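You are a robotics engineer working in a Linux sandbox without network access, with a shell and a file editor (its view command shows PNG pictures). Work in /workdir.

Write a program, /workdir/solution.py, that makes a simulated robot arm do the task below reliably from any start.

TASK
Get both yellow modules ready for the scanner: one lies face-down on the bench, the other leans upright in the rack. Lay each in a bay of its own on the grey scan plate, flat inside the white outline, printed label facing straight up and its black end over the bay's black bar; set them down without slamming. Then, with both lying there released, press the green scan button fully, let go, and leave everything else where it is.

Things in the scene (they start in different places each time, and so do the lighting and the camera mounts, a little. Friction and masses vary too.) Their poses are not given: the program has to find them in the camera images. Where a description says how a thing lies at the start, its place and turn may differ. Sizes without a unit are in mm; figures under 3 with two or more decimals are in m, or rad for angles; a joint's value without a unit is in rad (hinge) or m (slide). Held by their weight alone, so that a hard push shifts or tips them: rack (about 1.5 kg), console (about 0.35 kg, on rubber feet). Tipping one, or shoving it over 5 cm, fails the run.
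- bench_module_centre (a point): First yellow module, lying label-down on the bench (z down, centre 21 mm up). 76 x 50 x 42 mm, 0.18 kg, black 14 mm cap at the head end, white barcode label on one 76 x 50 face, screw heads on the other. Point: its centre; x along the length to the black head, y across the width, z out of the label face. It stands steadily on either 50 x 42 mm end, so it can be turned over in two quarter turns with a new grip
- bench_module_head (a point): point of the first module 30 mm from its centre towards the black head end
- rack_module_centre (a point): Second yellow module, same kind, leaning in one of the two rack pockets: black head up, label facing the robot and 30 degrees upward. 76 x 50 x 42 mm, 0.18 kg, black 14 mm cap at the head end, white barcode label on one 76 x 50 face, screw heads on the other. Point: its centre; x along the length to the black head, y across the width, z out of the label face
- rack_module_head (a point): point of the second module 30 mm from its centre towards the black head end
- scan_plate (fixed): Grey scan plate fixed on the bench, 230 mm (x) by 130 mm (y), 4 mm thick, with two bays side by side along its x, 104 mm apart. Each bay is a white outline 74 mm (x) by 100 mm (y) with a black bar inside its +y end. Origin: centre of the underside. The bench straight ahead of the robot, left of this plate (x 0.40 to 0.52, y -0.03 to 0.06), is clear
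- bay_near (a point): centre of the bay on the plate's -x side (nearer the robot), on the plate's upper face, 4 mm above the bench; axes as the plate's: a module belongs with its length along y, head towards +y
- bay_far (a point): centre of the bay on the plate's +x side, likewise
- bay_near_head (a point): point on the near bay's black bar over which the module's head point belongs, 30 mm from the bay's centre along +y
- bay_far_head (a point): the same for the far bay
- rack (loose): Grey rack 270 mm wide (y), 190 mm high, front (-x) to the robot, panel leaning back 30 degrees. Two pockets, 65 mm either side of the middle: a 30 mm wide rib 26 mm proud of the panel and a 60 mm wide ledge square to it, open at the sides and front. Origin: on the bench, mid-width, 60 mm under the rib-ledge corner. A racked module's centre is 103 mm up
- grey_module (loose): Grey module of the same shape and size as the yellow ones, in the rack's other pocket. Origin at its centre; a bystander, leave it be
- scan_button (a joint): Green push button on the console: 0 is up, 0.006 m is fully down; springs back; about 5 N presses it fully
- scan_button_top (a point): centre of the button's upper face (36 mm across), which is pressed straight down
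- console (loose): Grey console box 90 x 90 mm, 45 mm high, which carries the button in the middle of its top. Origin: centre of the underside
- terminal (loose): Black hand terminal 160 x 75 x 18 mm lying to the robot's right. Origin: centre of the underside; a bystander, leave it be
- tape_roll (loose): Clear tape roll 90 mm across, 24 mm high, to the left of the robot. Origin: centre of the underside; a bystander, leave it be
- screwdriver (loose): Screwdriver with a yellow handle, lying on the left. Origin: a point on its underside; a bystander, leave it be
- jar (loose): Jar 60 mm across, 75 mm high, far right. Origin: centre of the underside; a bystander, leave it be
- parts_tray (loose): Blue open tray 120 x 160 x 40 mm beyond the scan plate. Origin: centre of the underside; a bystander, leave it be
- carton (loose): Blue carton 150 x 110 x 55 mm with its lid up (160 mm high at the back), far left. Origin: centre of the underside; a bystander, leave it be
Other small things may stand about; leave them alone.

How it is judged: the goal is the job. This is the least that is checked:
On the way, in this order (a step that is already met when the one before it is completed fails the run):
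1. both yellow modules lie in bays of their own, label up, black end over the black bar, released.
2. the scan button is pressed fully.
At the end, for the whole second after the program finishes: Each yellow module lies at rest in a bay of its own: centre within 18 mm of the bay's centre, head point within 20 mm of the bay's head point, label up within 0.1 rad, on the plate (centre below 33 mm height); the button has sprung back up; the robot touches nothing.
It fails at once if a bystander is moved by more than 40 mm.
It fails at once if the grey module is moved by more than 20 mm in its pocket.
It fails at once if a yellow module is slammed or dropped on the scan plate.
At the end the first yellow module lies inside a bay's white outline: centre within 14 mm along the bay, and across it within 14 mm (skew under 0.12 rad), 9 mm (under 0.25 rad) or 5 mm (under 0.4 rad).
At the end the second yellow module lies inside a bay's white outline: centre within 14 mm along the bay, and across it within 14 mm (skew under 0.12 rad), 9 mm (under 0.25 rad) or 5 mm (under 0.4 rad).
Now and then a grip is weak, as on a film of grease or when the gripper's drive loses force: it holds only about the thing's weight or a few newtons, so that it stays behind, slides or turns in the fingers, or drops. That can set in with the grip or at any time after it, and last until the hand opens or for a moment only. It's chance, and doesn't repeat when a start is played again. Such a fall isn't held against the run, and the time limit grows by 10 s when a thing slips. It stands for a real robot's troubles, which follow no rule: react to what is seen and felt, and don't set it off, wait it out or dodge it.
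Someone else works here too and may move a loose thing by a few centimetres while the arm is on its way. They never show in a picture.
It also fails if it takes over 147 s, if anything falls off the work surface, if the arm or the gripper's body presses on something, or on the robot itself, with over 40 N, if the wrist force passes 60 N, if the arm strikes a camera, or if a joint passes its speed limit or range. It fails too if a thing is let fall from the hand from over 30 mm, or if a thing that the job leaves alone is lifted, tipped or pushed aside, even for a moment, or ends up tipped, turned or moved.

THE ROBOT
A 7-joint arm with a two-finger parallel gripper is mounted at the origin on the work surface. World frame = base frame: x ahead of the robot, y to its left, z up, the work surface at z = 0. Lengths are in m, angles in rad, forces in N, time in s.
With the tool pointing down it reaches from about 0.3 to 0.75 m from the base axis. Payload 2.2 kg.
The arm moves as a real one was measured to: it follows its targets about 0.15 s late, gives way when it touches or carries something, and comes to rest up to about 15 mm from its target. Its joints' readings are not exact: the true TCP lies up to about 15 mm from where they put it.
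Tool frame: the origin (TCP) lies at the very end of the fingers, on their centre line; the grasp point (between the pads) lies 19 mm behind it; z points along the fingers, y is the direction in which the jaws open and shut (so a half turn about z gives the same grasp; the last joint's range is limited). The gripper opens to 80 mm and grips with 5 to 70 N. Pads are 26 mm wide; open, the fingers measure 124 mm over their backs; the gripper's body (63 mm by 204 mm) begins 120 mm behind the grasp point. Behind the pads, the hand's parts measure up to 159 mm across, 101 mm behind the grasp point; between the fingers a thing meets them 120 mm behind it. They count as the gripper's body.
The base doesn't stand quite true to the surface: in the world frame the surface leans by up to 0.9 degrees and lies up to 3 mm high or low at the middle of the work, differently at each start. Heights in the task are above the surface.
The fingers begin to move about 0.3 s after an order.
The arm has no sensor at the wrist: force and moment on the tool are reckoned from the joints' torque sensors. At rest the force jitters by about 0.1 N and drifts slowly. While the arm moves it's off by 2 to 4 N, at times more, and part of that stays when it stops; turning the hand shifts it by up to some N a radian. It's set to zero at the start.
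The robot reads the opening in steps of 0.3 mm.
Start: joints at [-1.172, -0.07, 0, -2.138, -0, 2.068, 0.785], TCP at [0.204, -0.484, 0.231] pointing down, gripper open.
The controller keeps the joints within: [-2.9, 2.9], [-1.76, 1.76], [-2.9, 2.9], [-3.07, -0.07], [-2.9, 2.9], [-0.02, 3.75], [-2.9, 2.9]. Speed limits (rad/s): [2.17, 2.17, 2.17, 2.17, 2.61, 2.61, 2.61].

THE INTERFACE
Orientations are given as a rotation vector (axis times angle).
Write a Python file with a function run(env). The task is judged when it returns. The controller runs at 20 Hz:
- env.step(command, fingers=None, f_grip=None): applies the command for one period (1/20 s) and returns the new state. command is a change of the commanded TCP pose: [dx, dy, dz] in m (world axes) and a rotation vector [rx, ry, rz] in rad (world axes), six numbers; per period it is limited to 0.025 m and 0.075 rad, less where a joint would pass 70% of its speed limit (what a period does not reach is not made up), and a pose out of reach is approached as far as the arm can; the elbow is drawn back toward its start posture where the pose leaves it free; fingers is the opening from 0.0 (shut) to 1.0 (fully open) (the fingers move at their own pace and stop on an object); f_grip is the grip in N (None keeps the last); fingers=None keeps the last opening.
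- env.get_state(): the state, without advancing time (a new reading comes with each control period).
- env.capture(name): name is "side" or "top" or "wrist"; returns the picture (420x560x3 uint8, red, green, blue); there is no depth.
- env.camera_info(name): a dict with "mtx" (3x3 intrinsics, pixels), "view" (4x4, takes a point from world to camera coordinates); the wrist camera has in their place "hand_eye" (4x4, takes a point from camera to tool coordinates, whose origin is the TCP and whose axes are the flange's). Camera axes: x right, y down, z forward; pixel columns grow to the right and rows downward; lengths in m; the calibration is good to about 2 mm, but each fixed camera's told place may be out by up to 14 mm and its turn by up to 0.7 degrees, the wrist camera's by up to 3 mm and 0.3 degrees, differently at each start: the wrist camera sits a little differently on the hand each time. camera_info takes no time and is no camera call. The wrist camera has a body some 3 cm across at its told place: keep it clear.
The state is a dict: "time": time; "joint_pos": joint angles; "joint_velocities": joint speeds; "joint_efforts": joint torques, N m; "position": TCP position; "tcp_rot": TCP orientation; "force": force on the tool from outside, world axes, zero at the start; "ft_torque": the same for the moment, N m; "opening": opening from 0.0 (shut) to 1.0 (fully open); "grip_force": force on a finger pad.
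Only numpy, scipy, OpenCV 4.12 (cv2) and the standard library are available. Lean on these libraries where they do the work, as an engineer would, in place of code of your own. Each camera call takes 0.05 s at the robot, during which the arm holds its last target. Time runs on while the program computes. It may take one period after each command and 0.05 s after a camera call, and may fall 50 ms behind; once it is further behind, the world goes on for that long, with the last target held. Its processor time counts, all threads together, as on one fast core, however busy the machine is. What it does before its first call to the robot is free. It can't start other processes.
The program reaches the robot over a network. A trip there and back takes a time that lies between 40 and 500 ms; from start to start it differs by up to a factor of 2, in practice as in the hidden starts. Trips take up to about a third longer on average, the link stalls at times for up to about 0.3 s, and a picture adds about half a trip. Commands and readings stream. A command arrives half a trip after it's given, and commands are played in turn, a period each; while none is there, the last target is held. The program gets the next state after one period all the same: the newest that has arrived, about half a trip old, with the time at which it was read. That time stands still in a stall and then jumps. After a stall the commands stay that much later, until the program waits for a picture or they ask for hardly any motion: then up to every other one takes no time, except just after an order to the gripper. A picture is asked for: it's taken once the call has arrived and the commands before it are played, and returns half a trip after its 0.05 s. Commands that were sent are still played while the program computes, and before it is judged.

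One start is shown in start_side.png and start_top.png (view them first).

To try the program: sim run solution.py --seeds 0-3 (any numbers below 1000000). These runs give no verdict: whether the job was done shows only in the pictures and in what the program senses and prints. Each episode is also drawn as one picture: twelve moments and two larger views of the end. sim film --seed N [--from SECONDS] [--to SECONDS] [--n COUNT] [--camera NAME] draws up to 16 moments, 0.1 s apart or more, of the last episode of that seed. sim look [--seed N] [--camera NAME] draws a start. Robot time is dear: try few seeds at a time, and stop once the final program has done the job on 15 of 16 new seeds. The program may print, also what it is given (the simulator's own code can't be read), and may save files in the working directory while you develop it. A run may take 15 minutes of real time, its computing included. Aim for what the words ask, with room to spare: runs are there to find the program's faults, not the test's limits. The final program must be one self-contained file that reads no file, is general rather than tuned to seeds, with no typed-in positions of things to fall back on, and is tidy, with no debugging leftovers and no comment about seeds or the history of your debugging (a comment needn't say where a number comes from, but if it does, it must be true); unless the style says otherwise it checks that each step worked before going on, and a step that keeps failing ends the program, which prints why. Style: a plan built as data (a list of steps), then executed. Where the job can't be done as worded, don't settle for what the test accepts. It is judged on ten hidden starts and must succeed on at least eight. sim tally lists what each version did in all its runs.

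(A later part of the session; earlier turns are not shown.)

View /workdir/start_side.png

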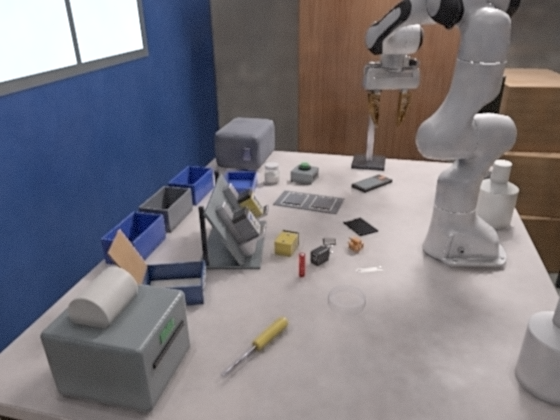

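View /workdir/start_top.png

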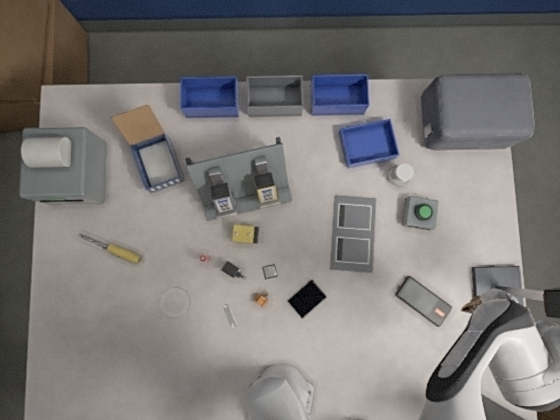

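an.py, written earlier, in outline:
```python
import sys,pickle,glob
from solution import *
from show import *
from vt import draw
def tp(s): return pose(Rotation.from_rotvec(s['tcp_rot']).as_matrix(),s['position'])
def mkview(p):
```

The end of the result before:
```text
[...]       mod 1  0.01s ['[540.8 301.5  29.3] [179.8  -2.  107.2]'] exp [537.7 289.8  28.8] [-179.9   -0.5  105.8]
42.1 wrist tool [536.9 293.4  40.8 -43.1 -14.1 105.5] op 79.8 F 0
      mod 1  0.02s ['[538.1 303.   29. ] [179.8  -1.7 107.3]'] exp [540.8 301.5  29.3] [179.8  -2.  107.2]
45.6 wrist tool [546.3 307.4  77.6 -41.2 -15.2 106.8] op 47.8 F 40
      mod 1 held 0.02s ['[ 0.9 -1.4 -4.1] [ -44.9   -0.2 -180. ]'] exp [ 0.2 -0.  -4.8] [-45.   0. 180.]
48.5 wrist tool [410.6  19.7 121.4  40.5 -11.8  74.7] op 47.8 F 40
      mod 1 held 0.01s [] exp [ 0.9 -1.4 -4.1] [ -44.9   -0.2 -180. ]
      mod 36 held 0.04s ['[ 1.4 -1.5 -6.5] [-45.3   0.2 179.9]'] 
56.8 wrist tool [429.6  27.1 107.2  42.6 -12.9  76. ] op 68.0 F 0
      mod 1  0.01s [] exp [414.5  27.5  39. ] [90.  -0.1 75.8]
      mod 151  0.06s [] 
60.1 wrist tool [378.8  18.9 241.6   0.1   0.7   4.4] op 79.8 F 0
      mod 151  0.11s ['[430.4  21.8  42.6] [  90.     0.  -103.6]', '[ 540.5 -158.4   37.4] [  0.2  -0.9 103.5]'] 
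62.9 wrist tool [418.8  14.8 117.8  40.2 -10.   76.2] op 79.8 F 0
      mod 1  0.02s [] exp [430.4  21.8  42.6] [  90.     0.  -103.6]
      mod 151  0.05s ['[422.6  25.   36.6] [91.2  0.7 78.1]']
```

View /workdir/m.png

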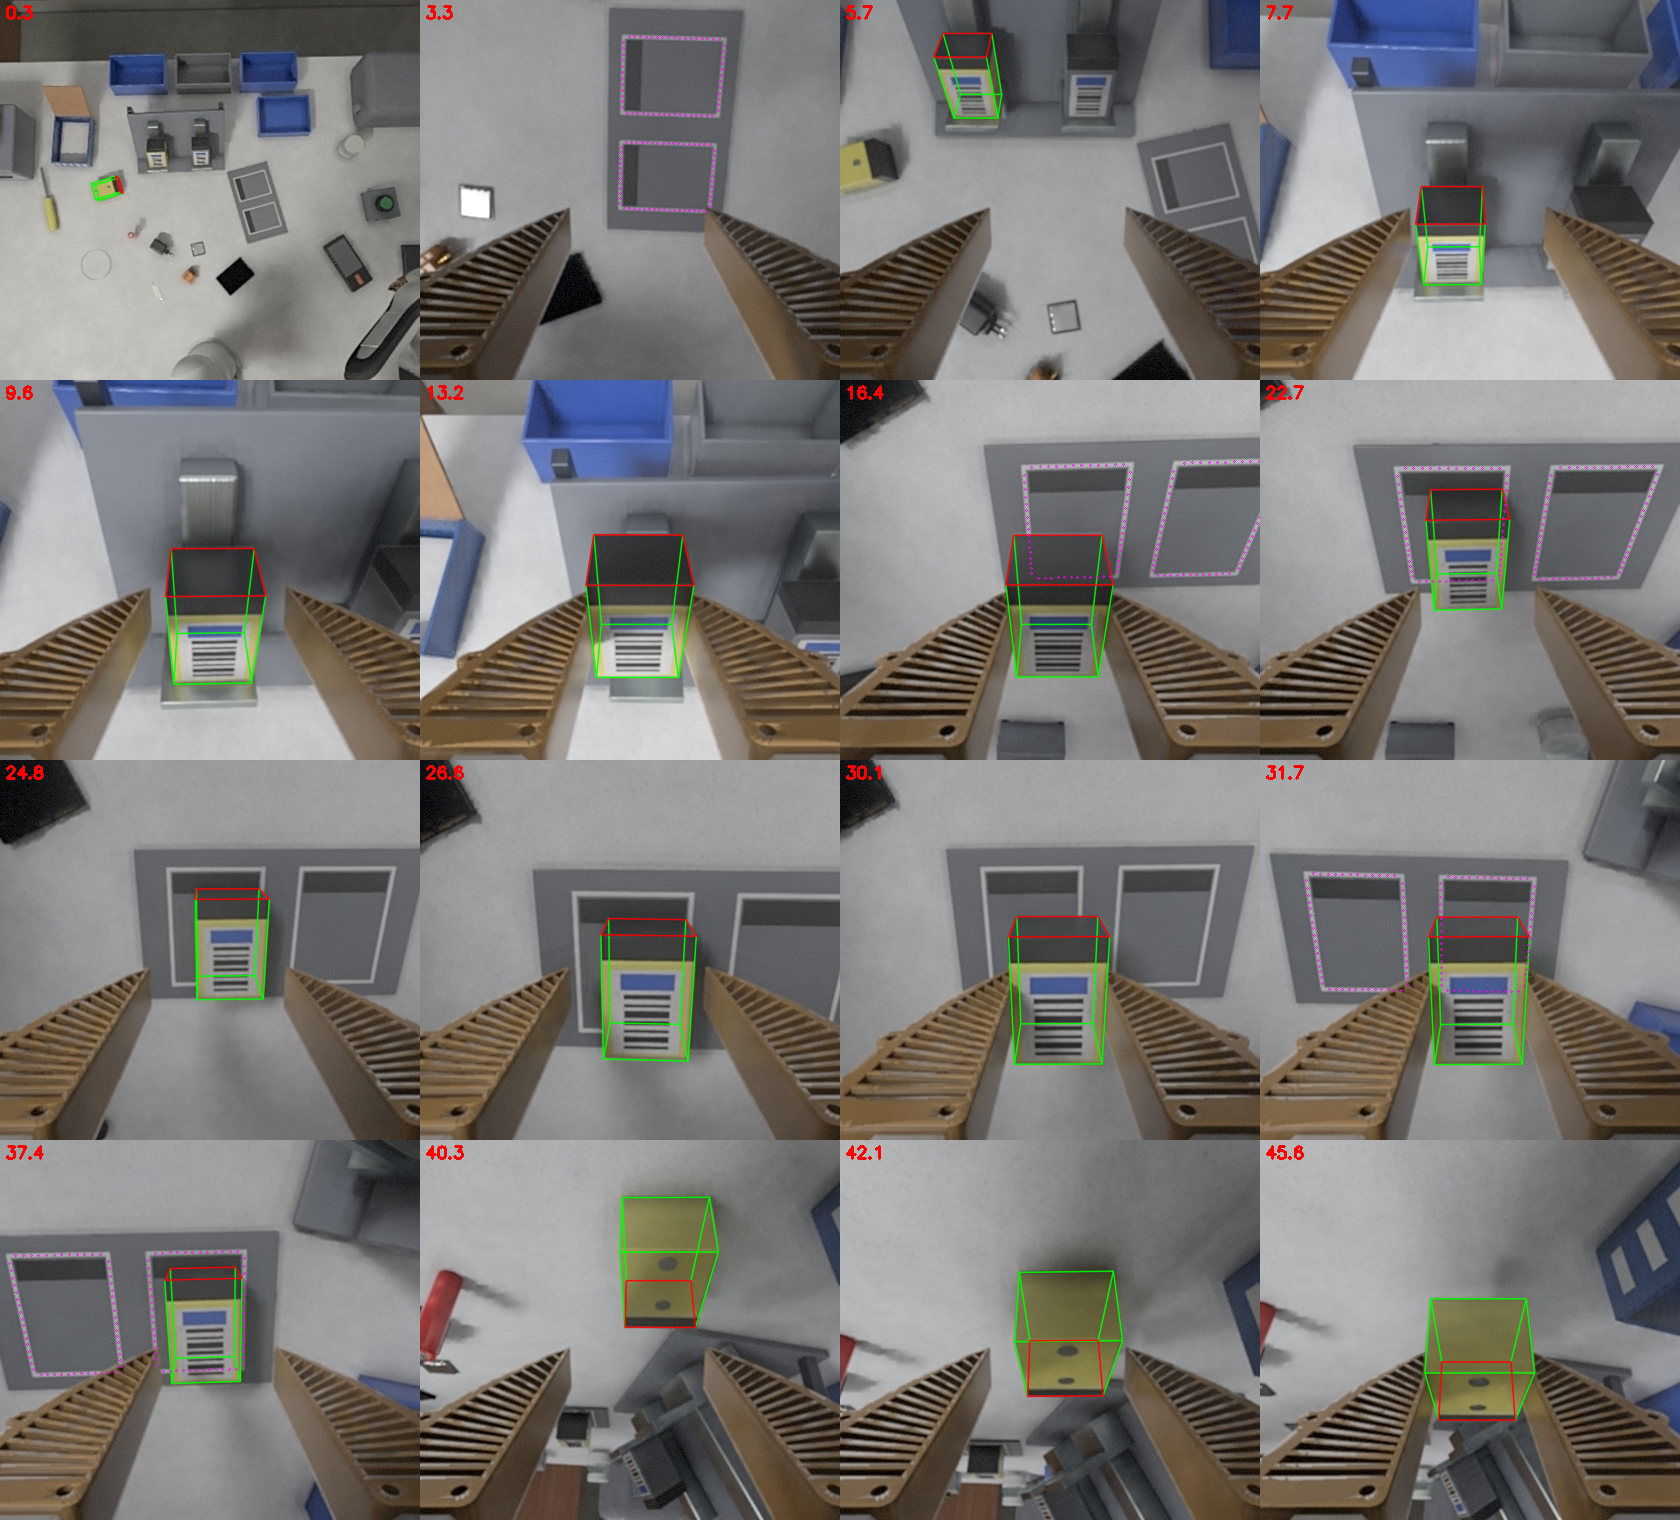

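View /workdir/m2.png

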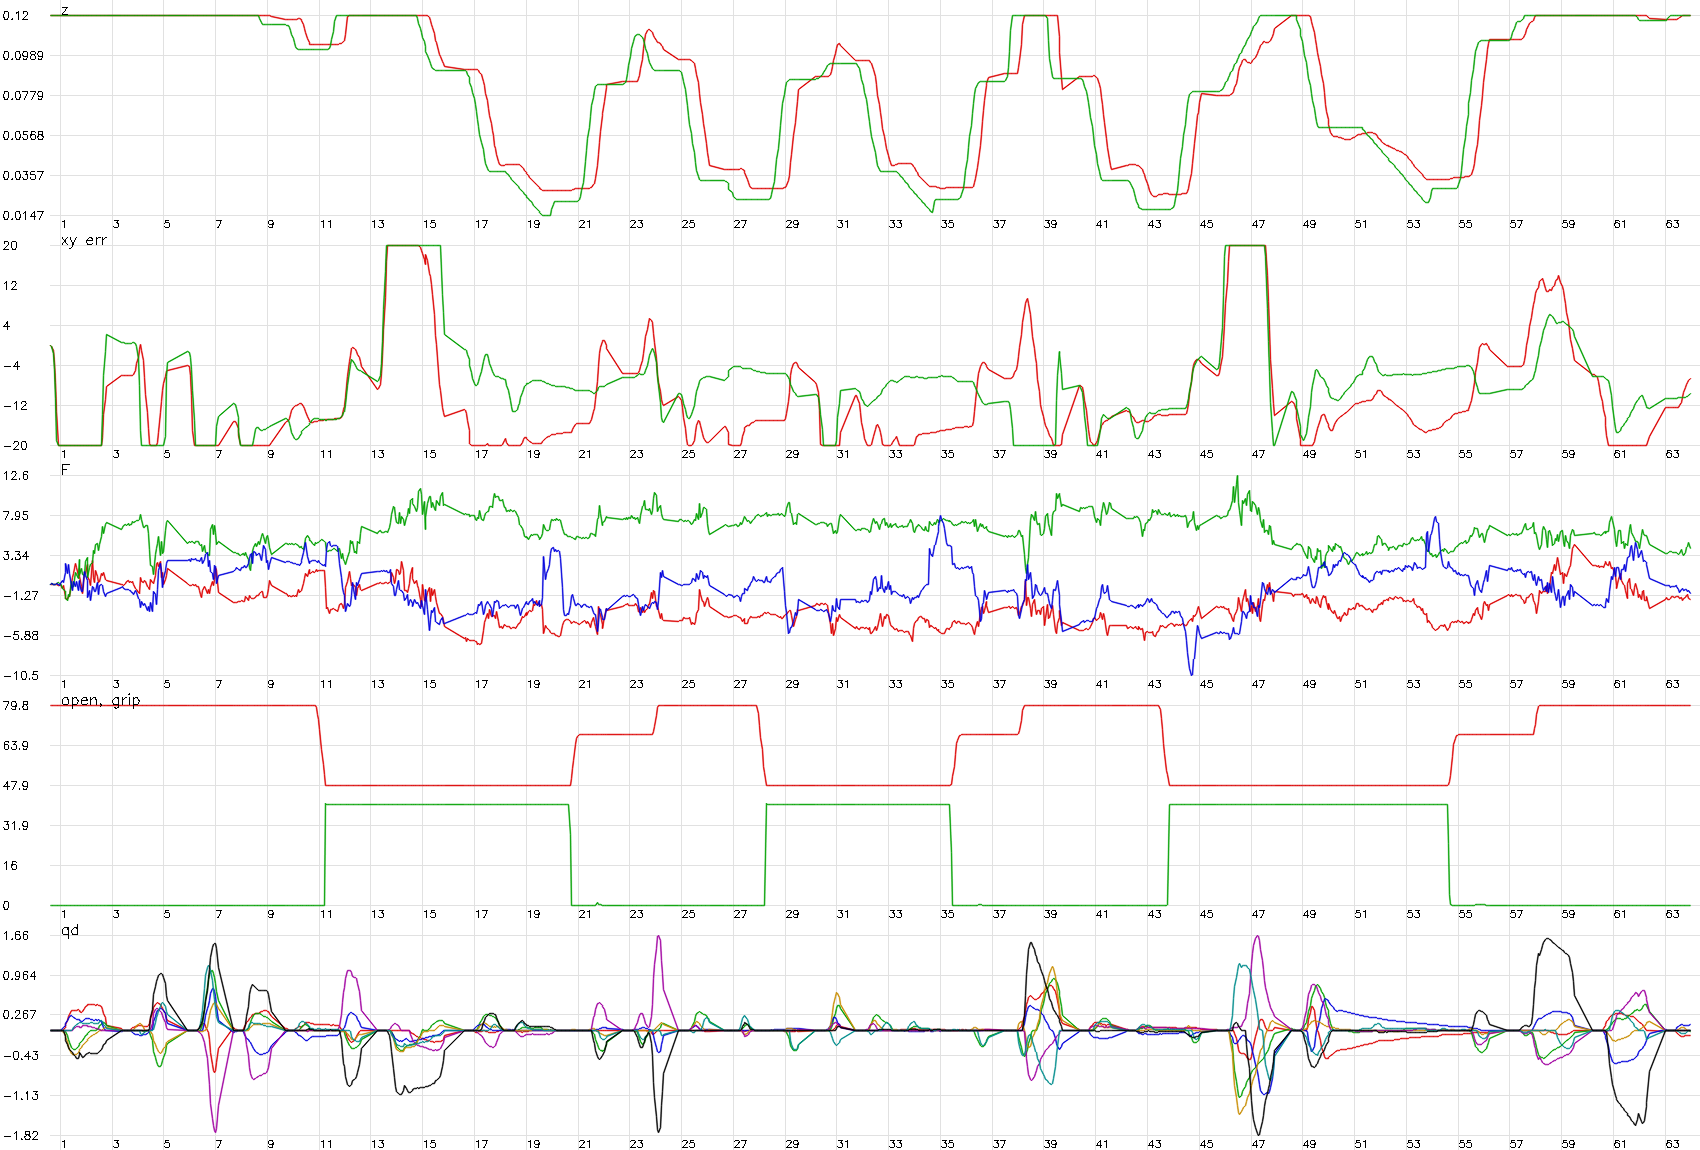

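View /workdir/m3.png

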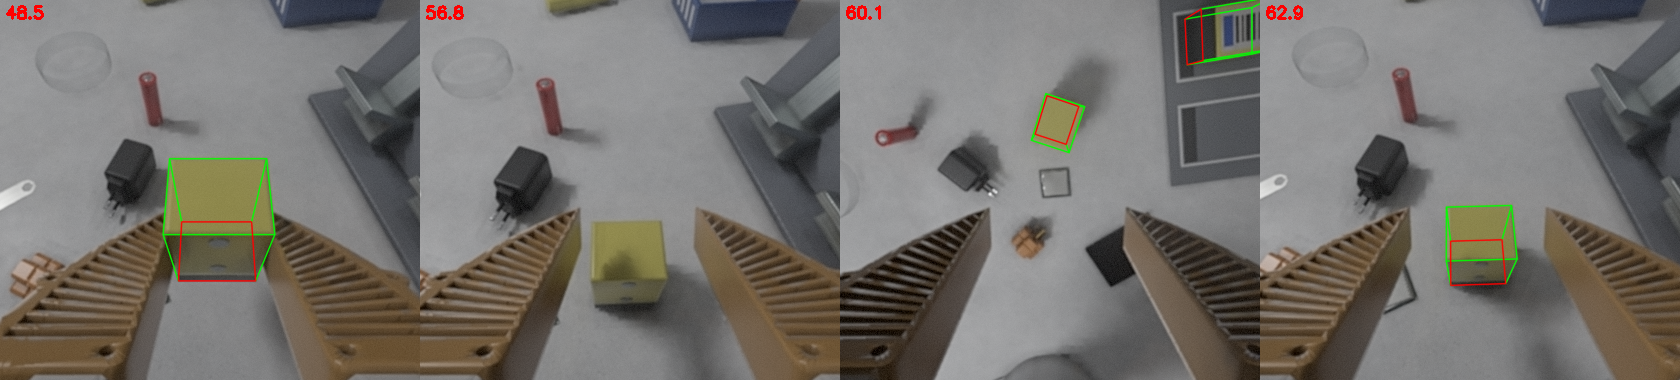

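```bash
cd /workdir; cat > an2.py <<'E'
from an import *
log,pics,marks=pickle.load(open(sys.argv[1],'rb'))
t0,t1=float(sys.argv[2]),float(sys.argv[3]);st=int(sys.argv[4]) if len(sys.argv)>4 else 2
k=np.r_[[1e3]*3,[57.3]*3]
for s,c,f in [l for l in log if t0<=l[0]['time']<=t1][::st]:
    print('%.2f'%s['time'],waypoint(tp(s))*k,'cmd',waypoint(c)*k,'F',s['force'],'op %.1f %.0f'%(s['opening']*80,s['grip_force']),np.degrees(s['joint_pos']).round().astype(int))
E
python3 an2.py d/r_222949816.pkl 16 23; python3 an.py d/r_222949816.pkl 63 120; python3 an2.py d/r_222949816.pkl 106 112 3
```

View /workdir/m.png

```text
16.60 [ 425.2 -181.2   91.5  -24.7   -7.   102.5] cmd [ 438.2 -180.4   90.9  -25.4   -6.3  103.7] F [-6.3  8.  -3.7] op 47.5 40 [  -9   -7   -7 -154  -52  151  -29]
16.70 [ 425.2 -181.2   91.5  -24.7   -7.   102.5] cmd [ 438.9 -180.    90.2  -25.4   -6.3  103.7] F [-6.6  8.  -3.5] op 47.5 40 [  -9   -7   -7 -154  -52  151  -29]
16.79 [ 425.2 -181.1   91.5  -24.7   -7.   102.5] cmd [ 442.4 -178.3   86.9  -25.5   -6.3  104.1] F [-6.5  8.  -3.5] op 47.5 40 [  -9   -7   -7 -154  -52  151  -29]
16.88 [ 425.2 -181.2   91.5  -24.7   -7.   102.5] cmd [ 447.6 -175.6   81.8  -25.7   -6.4  104.6] F [-6.5  7.8 -3.5] op 47.5 40 [  -9   -7   -7 -154  -52  151  -29]
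17.00 [ 425.3 -181.1   91.5  -24.7   -7.1  102.5] cmd [ 452.  -173.4   76.1  -25.9   -6.5  105. ] F [-6.6  7.8 -3.4] op 47.5 40 [  -9   -7   -7 -154  -52  151  -29]
17.09 [ 425.5 -180.6   91.4  -24.8   -7.1  102.7] cmd [ 453.7 -172.5   69.   -25.9   -6.5  105.2] F [-6.7  7.3 -3.4] op 47.5 40 [  -9   -7   -7 -154  -52  151  -29]
17.16 [ 426.2 -179.8   90.9  -24.8   -7.1  102.9] cmd [ 453.8 -172.5   61.   -25.9   -6.5  105.2] F [-6.9  7.6 -2.3] op 47.5 40 [  -9   -7   -7 -154  -52  151  -29]
17.26 [ 428.5 -177.9   88.6  -25.    -7.1  103.8] cmd [ 453.8 -172.5   53.   -25.9   -6.5  105.2] F [-6.8  7.5 -2.1] op 47.5 40 [  -9   -6   -6 -153  -52  151  -29]
17.38 [ 432.5 -175.    82.7  -25.3   -6.9  104.8] cmd [ 453.8 -172.5   45.2  -25.9   -6.5  105.2] F [-4.4  7.8 -3.2] op 47.5 40 [ -10   -5   -5 -152  -53  151  -28]
17.49 [ 434.1 -174.4   75.   -25.7   -6.5  105.1] cmd [ 453.8 -172.5   39.4  -25.9   -6.5  105.2] F [-3.4  8.3 -2. ] op 47.5 40 [ -10   -3   -5 -152  -55  151  -27]
17.59 [ 433.1 -176.1   66.9  -26.2   -5.9  105.2] cmd [ 453.8 -172.5   37.6  -25.9   -6.5  105.2] F [-2.9  8.9 -2.3] op 47.5 40 [ -10   -1   -5 -151  -56  151  -25]
17.69 [ 432.  -177.8   58.9  -26.5   -5.6  105.2] cmd [ 453.8 -172.5   37.5  -25.9   -6.5  105.2] F [-3.8  8.9 -3.8] op 47.5 40 [ -10    0   -5 -151  -58  151  -23]
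17.79 [ 431.9 -178.6   51.3  -26.6   -5.5  105.2] cmd [ 453.8 -172.5   37.5  -25.9   -6.5  105.2] F [-3.6 10.5 -2.1] op 47.5 40 [ -10    2   -5 -150  -59  152  -22]
17.87 [ 432.  -178.8   46.3  -26.7   -5.5  105.2] cmd [ 453.8 -172.5   37.5  -25.9   -6.5  105.2] F [-3.2 10.  -1.9] op 47.5 40 [ -10    2   -5 -150  -61  152  -21]
17.98 [ 432.9 -179.    41.4  -26.7   -5.5  105.1] cmd [ 453.8 -172.5   37.5  -25.9   -6.5  105.2] F [-5.   9.6 -2.8] op 47.5 40 [ -11    3   -5 -150  -61  153  -20]
18.07 [ 434.  -179.3   40.6  -26.7   -5.5  105.1] cmd [ 453.8 -172.5   37.5  -25.9   -6.5  105.2] F [-5.1  9.7 -2.5] op 47.5 40 [ -11    4   -5 -149  -62  153  -19]
18.18 [ 435.1 -179.5   41.1  -26.7   -5.6  105.1] cmd [ 453.8 -172.5   37.5  -25.9   -6.5  105.2] F [-4.8  8.8 -2.4] op 47.5 40 [ -11    4   -5 -149  -62  153  -19]
18.30 [ 435.4 -179.5   41.3  -26.7   -5.7  105.1] cmd [ 455.9 -170.4   35.9  -25.4   -7.1  104.8] F [-4.9  8.4 -2.7] op 47.5 40 [ -11    4   -5 -149  -62  153  -19]
18.38 [ 435.4 -179.5   41.3  -26.7   -5.7  105.1] cmd [ 457.9 -168.3   34.3  -25.    -7.7  104.4] F [-5.1  8.6 -2.5] op 47.5 40 [ -11    4   -5 -149  -62  153  -19]
18.48 [ 435.4 -179.5   41.3  -26.7   -5.7  105.1] cmd [ 460.  -166.2   32.7  -24.5   -8.2  104.1] F [-5.   8.3 -2.5] op 47.5 40 [ -11    4   -5 -149  -62  153  -19]
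18.59 [ 435.5 -179.4   41.3  -26.7   -5.7  105.1] cmd [ 460.  -166.2   31.1  -24.5   -8.2  104.1] F [-5.2  8.3 -2.8] op 47.5 40 [ -11    4   -4 -149  -62  153  -19]
18.69 [ 437.2 -178.4   41.4  -26.5   -6.1  104.9] cmd [ 460.  -166.2   29.5  -24.5   -8.2  104.1] F [-4.5  7.7 -2.6] op 47.5 40 [ -11    4   -4 -149  -62  153  -19]
18.79 [ 439.4 -176.7   40.7  -26.2   -6.6  104.6] cmd [ 460.  -166.2   27.9  -24.5   -8.2  104.1] F [-4.3  6.7 -3.6] op 47.5 40 [ -11    4   -4 -149  -63  154  -18]
18.88 [ 441.1 -175.1   39.3  -25.9   -7.1  104.3] cmd [ 460.  -166.2   26.3  -24.5   -8.2  104.1] F [-3.9  6.1 -2.7] op 47.5 40 [ -11    4   -4 -149  -63  155  -17]
18.99 [ 441.4 -174.1   37.2  -25.7   -7.3  104.1] cmd [ 460.  -166.2   24.7  -24.5   -8.2  104.1] F [-3.3  5.4 -2. ] op 47.5 40 [ -11    4   -4 -149  -64  155  -16]
19.07 [ 441.  -173.8   35.5  -25.6   -7.3  104.1] cmd [ 460.  -166.2   23.1  -24.5   -8.2  104.1] F [-3.2  5.1 -2.4] op 47.5 40 [ -11    5   -4 -149  -64  155  -16]
19.19 [ 440.4 -173.5   33.5  -25.5   -7.3  104. ] cmd [ 460.  -166.2   21.5  -24.5   -8.2  104.1] F [-3.1  5.7 -1.9] op 47.5 40 [ -11    5   -4 -149  -65  156  -15]
19.29 [ 440.2 -173.3   32.1  -25.5   -7.3  104. ] cmd [ 460.  -166.2   19.9  -24.5   -8.2  104.1] F [-2.4  5.7 -2.2] op 47.5 40 [ -11    5   -4 -149  -65  156  -15]
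19.39 [ 440.3 -173.3   30.8  -25.6   -7.3  104. ] cmd [ 460.  -166.2   18.3  -24.5   -8.2  104.1] F [-2.   5.7 -2.4] op 47.5 40 [ -11    5   -4 -149  -65  156  -15]
19.49 [ 440.3 -173.3   29.3  -25.6   -7.3  104. ] cmd [ 460.  -166.2   16.7  -24.5   -8.2  104.1] F [-2.3  5.3 -2. ] op 47.5 40 [ -11    6   -4 -149  -66  156  -14]
19.57 [ 440.3 -173.3   28.   -25.6   -7.3  104. ] cmd [ 460.  -166.2   15.1  -24.5   -8.2  104.1] F [-2.4  5.5 -2.4] op 47.5 40 [ -12    6   -4 -149  -66  156  -14]
19.68 [ 441.  -173.6   27.4  -25.7   -7.4  104. ] cmd [ 460.  -166.2   14.7  -24.5   -8.2  104.1] F [-5.7  6.8  3.2] op 47.5 40 [ -12    6   -4 -149  -66  156  -13]
19.78 [ 441.5 -173.9   27.4  -25.8   -7.6  104. ] cmd [ 460.  -166.2   14.7  -24.5   -8.2  104.1] F [-5.   6.2  1.2] op 47.5 40 [ -12    6   -4 -149  -67  156  -13]
19.88 [ 441.8 -174.1   27.3  -25.9   -7.7  104. ] cmd [ 460.  -166.2   14.7  -24.5   -8.2  104.1] F [-5.3  6.3  2.2] op 47.5 40 [ -12    6   -4 -149  -67  156  -13]
19.98 [ 442.  -174.3   27.3  -26.    -7.8  104. ] cmd [ 460.  -166.2   17.5  -24.5   -8.2  104.1] F [-5.7  7.4  4.1] op 47.5 40 [ -12    6   -4 -149  -68  156  -12]
20.09 [ 442.2 -174.4   27.3  -26.1   -7.8  104. ] cmd [ 460.  -166.2   21.9  -24.5   -8.2  104.1] F [-5.7  7.4  3.7] op 47.5 40 [ -12    6   -4 -149  -68  156  -12]
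20.17 [ 442.2 -174.4   27.3  -26.1   -7.9  104. ] cmd [ 460.  -166.2   21.9  -24.5   -8.2  104.1] F [-5.9  7.5  3.8] op 47.5 40 [ -12    6   -4 -149  -68  156  -12]
20.30 [ 442.2 -174.4   27.3  -26.1   -7.9  104. ] cmd [ 460.  -166.2   21.9  -24.5   -8.2  104.1] F [-6.   7.4  3.8] op 47.5 40 [ -12    6   -4 -149  -68  156  -12]
20.38 [ 442.3 -174.5   27.4  -26.1   -7.9  104. ] cmd [ 460.  -166.2   21.9  -24.5   -8.2  104.1] F [-4.8  6.4 -0.4] op 47.5 40 [ -12    6   -4 -149  -68  156  -12]
20.49 [ 442.5 -174.6   27.5  -26.1   -7.9  104. ] cmd [ 460.  -166.2   21.9  -24.5   -8.2  104.1] F [-4.2  5.7 -3.7] op 47.5 40 [ -12    6   -4 -149  -68  156  -12]
20.59 [ 442.5 -174.7   27.5  -26.1   -7.9  104. ] cmd [ 460.  -166.2   21.9  -24.5   -8.2  104.1] F [-4.1  5.5 -3.4] op 47.5 40 [ -12    6   -4 -149  -68  156  -12]
20.69 [ 442.5 -174.8   27.5  -26.1   -7.9  104. ] cmd [ 460.  -166.2   21.9  -24.5   -8.2  104.1] F [-4.3  5.4 -2.5] op 47.8 28 [ -12    6   -4 -149  -68  156  -12]
20.79 [ 443.  -175.    27.9  -26.1   -7.9  104. ] cmd [ 460.  -166.2   21.9  -24.5   -8.2  104.1] F [-4.4  5.4 -1.3] op 54.4 0 [ -12    6   -4 -149  -68  156  -12]
20.89 [ 444.1 -175.3   28.5  -26.1   -8.   104. ] cmd [ 460.  -166.2   21.9  -24.5   -8.2  104.1] F [-4.4  5.1 -2.5] op 64.0 0 [ -12    6   -4 -149  -68  156  -12]
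20.98 [ 444.3 -175.3   28.6  -26.1   -8.   103.9] cmd [ 460.  -166.2   22.   -24.5   -8.2  104.1] F [-4.6  5.4 -2.3] op 67.3 0 [ -12    6   -4 -149  -68  156  -12]
21.08 [ 444.3 -175.3   28.6  -26.1   -8.   103.9] cmd [ 460.  -166.2   24.4  -24.5   -8.2  104.1] F [-4.6  5.4 -2.5] op 68.0 0 [ -12    6   -4 -149  -68  156  -12]
21.19 [ 444.3 -175.3   28.6  -26.1   -8.   103.9] cmd [ 460.  -166.2   31.7  -24.5   -8.2  104.1] F [-4.4  5.4 -2.4] op 68.0 0 [ -12    6   -4 -149  -68  156  -12]
21.29 [ 444.3 -175.3   28.6  -26.1   -8.   103.9] cmd [ 460.  -166.2   42.9  -24.5   -8.2  104.1] F [-4.3  5.3 -2.4] op 68.0 0 [ -12    6   -4 -149  -68  156  -12]
21.38 [ 444.3 -175.3   28.6  -26.1   -8.   103.9] cmd [ 460.  -166.2   54.9  -24.5   -8.2  104.1] F [-4.4  5.2 -2.5] op 68.0 0 [ -12    6   -4 -149  -68  156  -12]
21.49 [ 444.7 -175.5   28.9  -26.1   -8.1  103.9] cmd [ 460.  -166.2   66.8  -24.5   -8.2  104.1] F [-5.   5.8 -2.6] op 68.0 0 [ -12    6   -4 -149  -68  156  -12]
21.60 [ 446.8 -175.8   30.6  -26.1   -8.2  103.7] cmd [ 460.  -166.2   76.8  -24.5   -8.2  104.1] F [-3.9  5.7 -3.3] op 68.0 0 [ -12    6   -4 -148  -67  156  -12]
21.67 [ 449.  -175.8   33.9  -25.9   -8.3  103.6] cmd [ 460.  -166.2   82.3  -24.5   -8.2  104.1] F [-4.9  5.5 -3.5] op 68.0 0 [ -12    6   -4 -148  -66  156  -13]
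21.79 [ 455.7 -174.8   46.6  -25.3   -8.9  103.5] cmd [ 460.  -166.2   83.6  -24.5   -8.2  104.1] F [-2.6  7.7 -4.4] op 68.0 0 [ -12    4   -4 -148  -63  156  -17]
21.88 [ 459.6 -174.5   58.4  -25.    -9.4  103.6] cmd [ 460.  -166.2   83.6  -24.5   -8.2  104.1] F [-3.6  8.2 -3. ] op 68.0 0 [ -12    2   -4 -149  -61  156  -19]
21.96 [ 460.9 -174.5   68.3  -25.    -9.7  103.6] cmd [ 460.  -166.2   83.6  -24.5   -8.2  104.1] F [-5.1  7.1 -4.1] op 68.0 0 [ -12    1   -4 -149  -59  155  -21]
22.09 [ 459.9 -174.2   81.8  -25.1   -9.8  103.6] cmd [ 460.  -166.2   83.6  -24.5   -8.2  104.1] F [-2.8  7.8 -2.8] op 68.0 0 [ -12   -2   -4 -150  -56  154  -24]
22.70 [ 454.3 -172.7   84.9  -25.    -9.5  103.8] cmd [ 460.  -166.2   83.6  -24.5   -8.2  104.1] F [-2.6  7.5 -1.5] op 68.0 0 [ -12   -3   -3 -150  -55  153  -25]
22.83 [ 454.3 -172.7   84.9  -25.    -9.5  103.8] cmd [ 460.  -166.2   84.5  -24.5   -8.2  104.1] F [-2.4  7.5 -1.4] op 68.0 0 [ -12   -3   -3 -150  -55  153  -25]
22.93 [ 454.3 -172.7   84.9  -25.    -9.5  103.8] cmd [ 460.  -166.2   89.2  -24.5   -8.2  104.1] F [-2.3  7.5 -1.4] op 68.0 0 [ -12   -3   -3 -150  -55  153  -25]
66.2 wrist tool [411.5  17.9 110.  -45.   10.   78.9] op 79.8 F 0
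      mod 1  0.01s ['[435.4  30.5  44.5] [90.8 -1.9 78.7]'] exp [422.6  25.   36.6] [91.2  0.7 78.1]
68.2 wrist tool [431.   22.1  57.5 -46.9   8.5  77.6] op 79.8 F 0
      mod 1  0.01s ['[433.5  31.5  44. ] [90.  -2.1 78.1]'] exp [435.4  30.5  44.5] [90.8 -1.9 78.7]
71.8 wrist tool [443.3  30.9 110.6 -44.    6.   76.7] op 47.8 F 40
      mod 1 held 0.04s ['[ 2.6 -1.5 -4. ] [-135.2   -0.4  179.8]'] exp [ 1.7 -0.  -4.1] [-135.    0. -180.]
74.6 wrist tool [ 432.8 -182.6   86.3   39.8    7.9  103.1] op 47.8 F 40
      mod 1 held 0.04s ['[ 2.9 -1.6 -4.2] [-135.    -0.7  179.8]'] exp [ 2.6 -1.5 -4. ] [-135.2   -0.4  179.8]
      plate None
82.7 wrist tool [ 447.  -177.9   74.5   42.5    8.3  103.1] op 68.0 F 0
      mod 1  0.01s ['[ 437.5 -177.7   26.2] [  1.7   1.  102.6]'] exp [ 437.9 -175.5   26.5] [  1.   -0.5 103.6]
      plate None
85.8 wrist tool [ 448.9 -173.4  185.8    0.8    2.6   14.2] op 79.8 F 0
      plate [ 486.5 -170.3   12.4] [-0.6 -1.  13.2]
      mod 1  0.01s ['[ 541.6 -157.2   35.1] [  1.1  -0.5 103.8]'] exp [ 536.9 -158.1   33.9] [  1.   -0.6 103.2]
      mod 1  0.01s ['[ 443.8 -176.3   33.6] [  1.    0.3 101.6]'] exp [ 435.6 -181.9   32.9] [  1.   -0.6 103.2]
89.0 wrist tool [ 428.3 -183.5   96.7    1.8    1.8  101.2] op 79.8 F 0
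      mod 1  0.01s ['[ 444.5 -175.7   33.9] [  1.3   0.3 102.5]'] exp [ 443.8 -176.3   33.6] [  1.    0.3 101.6]
90.9 wrist tool [ 443.1 -175.8   36.5    3.5    0.9  102.5] op 79.8 F 0
      mod 1  0.02s ['[ 444.4 -172.7   33.5] [ -0.3  -0.  102.5]'] exp [ 444.5 -175.7   33.9] [  1.3   0.3 102.5]
94.1 wrist tool [ 455.  -171.4   84.9    5.    -0.4  103.1] op 47.5 F 40
      mod 1 held 0.04s ['[-1.4 -1.2 -1.5] [-175.4   -0.   180. ]'] exp [-0.9 -0.  -3.8] [-175.    0.  180.]
95.5 wrist tool [ 427.2 -183.5   94.     3.1    0.   103.7] op 47.5 F 40
      mod 1 held 0.03s ['[-0.3 -1.1 -2.1] [-177.5   -0.  -179.9]'] exp [-1.4 -1.2 -1.5] [-175.4   -0.   180. ]
      plate [ 487.  -169.    10.9] [-0.5 -1.  13.6]
101.2 wrist tool [ 447.2 -184.5   87.7    0.6   -2.   103.9] op 68.0 F 0
      mod 1  0.01s ['[ 437.4 -184.3   34. ] [  1.6  -0.6 104.5]'] exp [ 434.2 -181.5   33.7] [  1.4  -0.6 103.6]
      plate [ 487.6 -167.6   12. ] [-0.2 -1.1 13.6]
104.0 wrist tool [ 454.3 -178.8  182.7    0.1    0.6   14.4] op 79.8 F 0
      plate [ 486.9 -168.7   12.7] [-0.2 -1.1 13.2]
      mod 1  0.01s ['[ 541.8 -155.8   35.2] [  1.1  -0.2 103.8]'] exp [ 537.4 -156.5   33.9] [  1.1  -0.2 103.2]
      mod 1  0.01s ['[ 436.3 -185.    33.7] [  1.4   0.3 104. ]'] exp [ 436.1 -180.2   33.5] [  1.1  -0.2 103.2]
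106.3 wrist tool [ 442.3 -521.2  133.8    0.1    1.2  -47.4] op 0.3 F 0
      btn (array([ 463.9, -537.4,   69.6]), array([ 463.7, -537.2,   67.6]))
112.1 top tool [ 473.8 -543.1  132.    -0.8   -1.9  -49.4] op 0.3 F 0
106.40 [ 442.2 -521.2  133.7    0.1    1.2  -47.5] cmd [ 453.3 -513.4  129.6   -0.     0.   -48.6] F [ 0.5  2.2 -0.8] op 0.3 0 [-42  30  -9 -91   4 119  41]
106.57 [ 442.2 -521.2  133.6    0.2    1.2  -47.5] cmd [ 456.  -515.5  127.7   -0.    -0.2  -48.8] F [ 0.4  1.9 -0.4] op 0.3 0 [-42  30  -9 -91   4 119  41]
106.72 [ 442.4 -521.   133.6    0.2    1.2  -47.5] cmd [ 465.5 -522.6  121.    -0.1   -0.7  -49.6] F [ 0.   2.3 -0.4] op 0.3 0 [-42  30  -9 -91   4 119  41]
106.85 [ 442.6 -520.9  133.6    0.2    1.1  -47.5] cmd [ 473.4 -528.6  111.9   -0.1   -1.1  -50.2] F [-0.3  2.  -0.4] op 0.3 0 [-42  30  -9 -91   4 119  41]
107.02 [ 445.1 -521.5  132.8    0.3    0.9  -47.8] cmd [ 474.6 -529.5   97.7   -0.1   -1.2  -50.3] F [-1.2  2.4  0.7] op 0.3 0 [-42  30  -9 -90   4 119  41]
107.17 [ 452.1 -526.5  126.5    0.3    0.7  -48.4] cmd [ 474.6 -529.5   82.9   -0.1   -1.2  -50.3] F [0.3 2.2 3.2] op 0.3 0 [-43  32  -8 -88   4 119  42]
107.31 [ 456.4 -530.1  115.3    0.5    0.9  -48.9] cmd [ 474.6 -529.5   74.2   -0.1   -1.2  -50.3] F [0.4 1.1 2.7] op 0.3 0 [-43  34  -7 -87   4 119  42]
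107.47 [ 456.  -529.7   98.4    1.3    1.4  -49.1] cmd [ 474.6 -529.5   73.5   -0.1   -1.2  -50.3] F [1.2 1.9 0.6] op 0.3 0 [-44  36  -7 -86   4 119  42]
107.62 [ 456.4 -529.8   84.6    1.5    1.4  -49.2] cmd [ 474.6 -529.5   73.5   -0.1   -1.2  -50.3] F [2.3 0.7 0.1] op 0.3 0 [-44  37  -6 -86   4 120  43]
107.76 [ 457.3 -530.    77.9    1.6    1.3  -49.2] cmd [ 474.6 -529.5   73.5   -0.1   -1.2  -50.3] F [1.2 0.7 1.5] op 0.3 1 [-45  37  -6 -86   4 121  43]
107.92 [ 458.4 -530.8   79.     1.6    1.1  -49.3] cmd [ 474.6 -529.5   73.5   -0.1   -1.2  -50.3] F [1.5 0.8 0.5] op 0.3 0 [-45  37  -6 -86   4 121  43]
108.07 [ 459.3 -530.1   79.     1.7    0.9  -49.3] cmd [ 476.4 -531.6   71.9   -0.7   -1.6  -50.3] F [ 1.9 -0.2  0.5] op 0.3 0 [-45  37  -5 -86   4 121  43]
108.22 [ 459.8 -529.7   78.9    1.9    0.8  -49.4] cmd [ 479.  -534.8   69.5   -1.5   -2.1  -50.2] F [ 1.1 -0.1  0.7] op 0.3 0 [-45  37  -5 -86   4 121  43]
108.36 [ 460.2 -529.6   78.8    1.9    0.7  -49.4] cmd [ 479.9 -535.9   67.1   -1.7   -2.3  -50.2] F [0.8 0.5 0.6] op 0.3 0 [-45  37  -5 -86   4 121  43]
108.52 [ 463.2 -532.1   79.1    1.5    0.2  -49.5] cmd [ 479.9 -535.9   64.7   -1.7   -2.3  -50.2] F [0.2 2.  1. ] op 0.3 0 [-46  37  -5 -86   4 122  43]
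108.67 [ 465.7 -534.5   77.     1.    -0.3  -49.5] cmd [ 479.9 -535.9   62.3   -1.7   -2.3  -50.2] F [-0.5  3.   2.8] op 0.3 1 [-46  38  -4 -86   4 123  43]
108.83 [ 465.7 -534.5   75.6    0.9   -0.4  -49.5] cmd [ 479.9 -535.9   59.9   -1.7   -2.3  -50.2] F [0.2 2.9 4. ] op 0.3 1 [-46  38  -4 -86   4 123  43]
108.97 [ 465.7 -534.4   74.4    0.9   -0.4  -49.5] cmd [ 479.9 -535.9   57.5   -1.7   -2.3  -50.2] F [0.6 2.8 4.7] op 0.3 2 [-46  38  -4 -86   4 123  43]
109.11 [ 465.7 -534.4   73.     0.9   -0.4  -49.5] cmd [ 479.9 -535.9   55.1   -1.7   -2.3  -50.2] F [0.3 2.7 5.9] op 0.3 2 [-46  38  -4 -86   4 124  43]
109.23 [ 465.7 -534.4   71.7    0.9   -0.4  -49.5] cmd [ 479.9 -535.9   52.7   -1.7   -2.3  -50.2] F [0.6 3.1 7.3] op 0.3 3 [-46  38  -4 -86   4 124  43]
109.42 [ 465.7 -534.4   71.5    0.9   -0.4  -49.5] cmd [ 479.9 -535.9   50.3   -1.7   -2.3  -50.2] F [-0.   3.1  9.5] op 0.3 4 [-47  38  -3 -86   4 124  43]
109.56 [ 465.7 -534.4   71.3    0.9   -0.4  -49.5] cmd [ 479.9 -535.9   48.7   -1.7   -2.3  -50.2] F [ 0.   3.3 11.3] op 0.3 5 [-47  38  -3 -86   3 124  43]
109.72 [ 465.7 -534.4   71.1    0.9   -0.4  -49.5] cmd [ 479.9 -535.9   48.7   -1.7   -2.3  -50.2] F [-0.2  3.3 13.5] op 0.3 6 [-47  38  -3 -86   3 124  43]
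109.86 [ 465.7 -534.4   70.9    0.9   -0.5  -49.5] cmd [ 479.9 -535.9   48.7   -1.7   -2.3  -50.2] F [-0.7  3.7 15.3] op 0.3 7 [-47  38  -3 -86   3 124  43]
110.02 [ 465.7 -534.4   70.9    0.9   -0.5  -49.5] cmd [ 479.9 -535.9   48.7   -1.7   -2.3  -50.2] F [-0.6  3.6 16.1] op 0.3 7 [-47  38  -3 -86   3 124  43]
110.17 [ 465.7 -534.4   70.8    0.9   -0.5  -49.5] cmd [ 479.9 -535.9   49.6   -1.7   -2.3  -50.2] F [-0.8  3.5 16. ] op 0.3 7 [-47  38  -3 -86   3 124  44]
110.31 [ 465.7 -534.4   70.8    0.9   -0.5  -49.5] cmd [ 479.9 -535.9   58.6   -1.7   -2.3  -50.2] F [-0.8  3.6 16.4] op 0.3 8 [-47  38  -3 -86   3 124  44]
110.46 [ 465.7 -534.4   70.8    0.9   -0.5  -49.5] cmd [ 479.9 -535.9   75.7   -1.7   -2.3  -50.2] F [-0.5  3.7 16.7] op 0.3 8 [-47  38  -2 -86   3 124  44]
110.62 [ 465.8 -534.5   70.9    0.9   -0.5  -49.5] cmd [ 479.9 -535.9   93.7   -1.7   -2.3  -50.2] F [-1.2  4.5 15.7] op 0.3 7 [-47  38  -2 -86   3 124  44]
110.77 [ 466.3 -535.    72.3    0.7   -0.5  -49.5] cmd [ 479.9 -535.9  111.6   -1.7   -2.3  -50.2] F [-0.3  4.3  4.9] op 0.3 2 [-47  38  -2 -86   3 124  44]
110.92 [ 470.3 -539.5   81.1    0.    -1.1  -49.5] cmd [ 479.9 -535.9  125.1   -1.7   -2.3  -50.2] F [1.8 2.6 0.4] op 0.3 0 [-47  37  -2 -86   3 124  44]
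111.08 [ 475.3 -545.    99.1   -0.9   -1.9  -49.5] cmd [ 479.9 -535.9  128.6   -1.7   -2.3  -50.2] F [ 3.4  1.2 -0.1] op 0.3 0 [-47  36  -2 -85   3 123  44]
111.21 [ 475.7 -545.4  116.1   -1.    -2.   -49.5] cmd [ 479.9 -535.9  128.7   -1.7   -2.3  -50.2] F [ 2.3  1.1 -0.3] op 0.3 0 [-48  35  -2 -84   2 122  44]
111.37 [ 475.  -544.4  130.3   -1.    -2.   -49.4] cmd [ 479.9 -535.9  128.7   -1.7   -2.3  -50.2] F [ 3.1 -0.6 -1.4] op 0.3 0 [-48  34  -2 -84   2 120  44]
111.52 [ 474.1 -543.5  132.1   -0.8   -1.9  -49.4] cmd [ 479.9 -535.9  128.7   -1.7   -2.3  -50.2] F [ 2.3 -0.6 -2.5] op 0.3 0 [-48  34  -2 -84   2 120  44]
```

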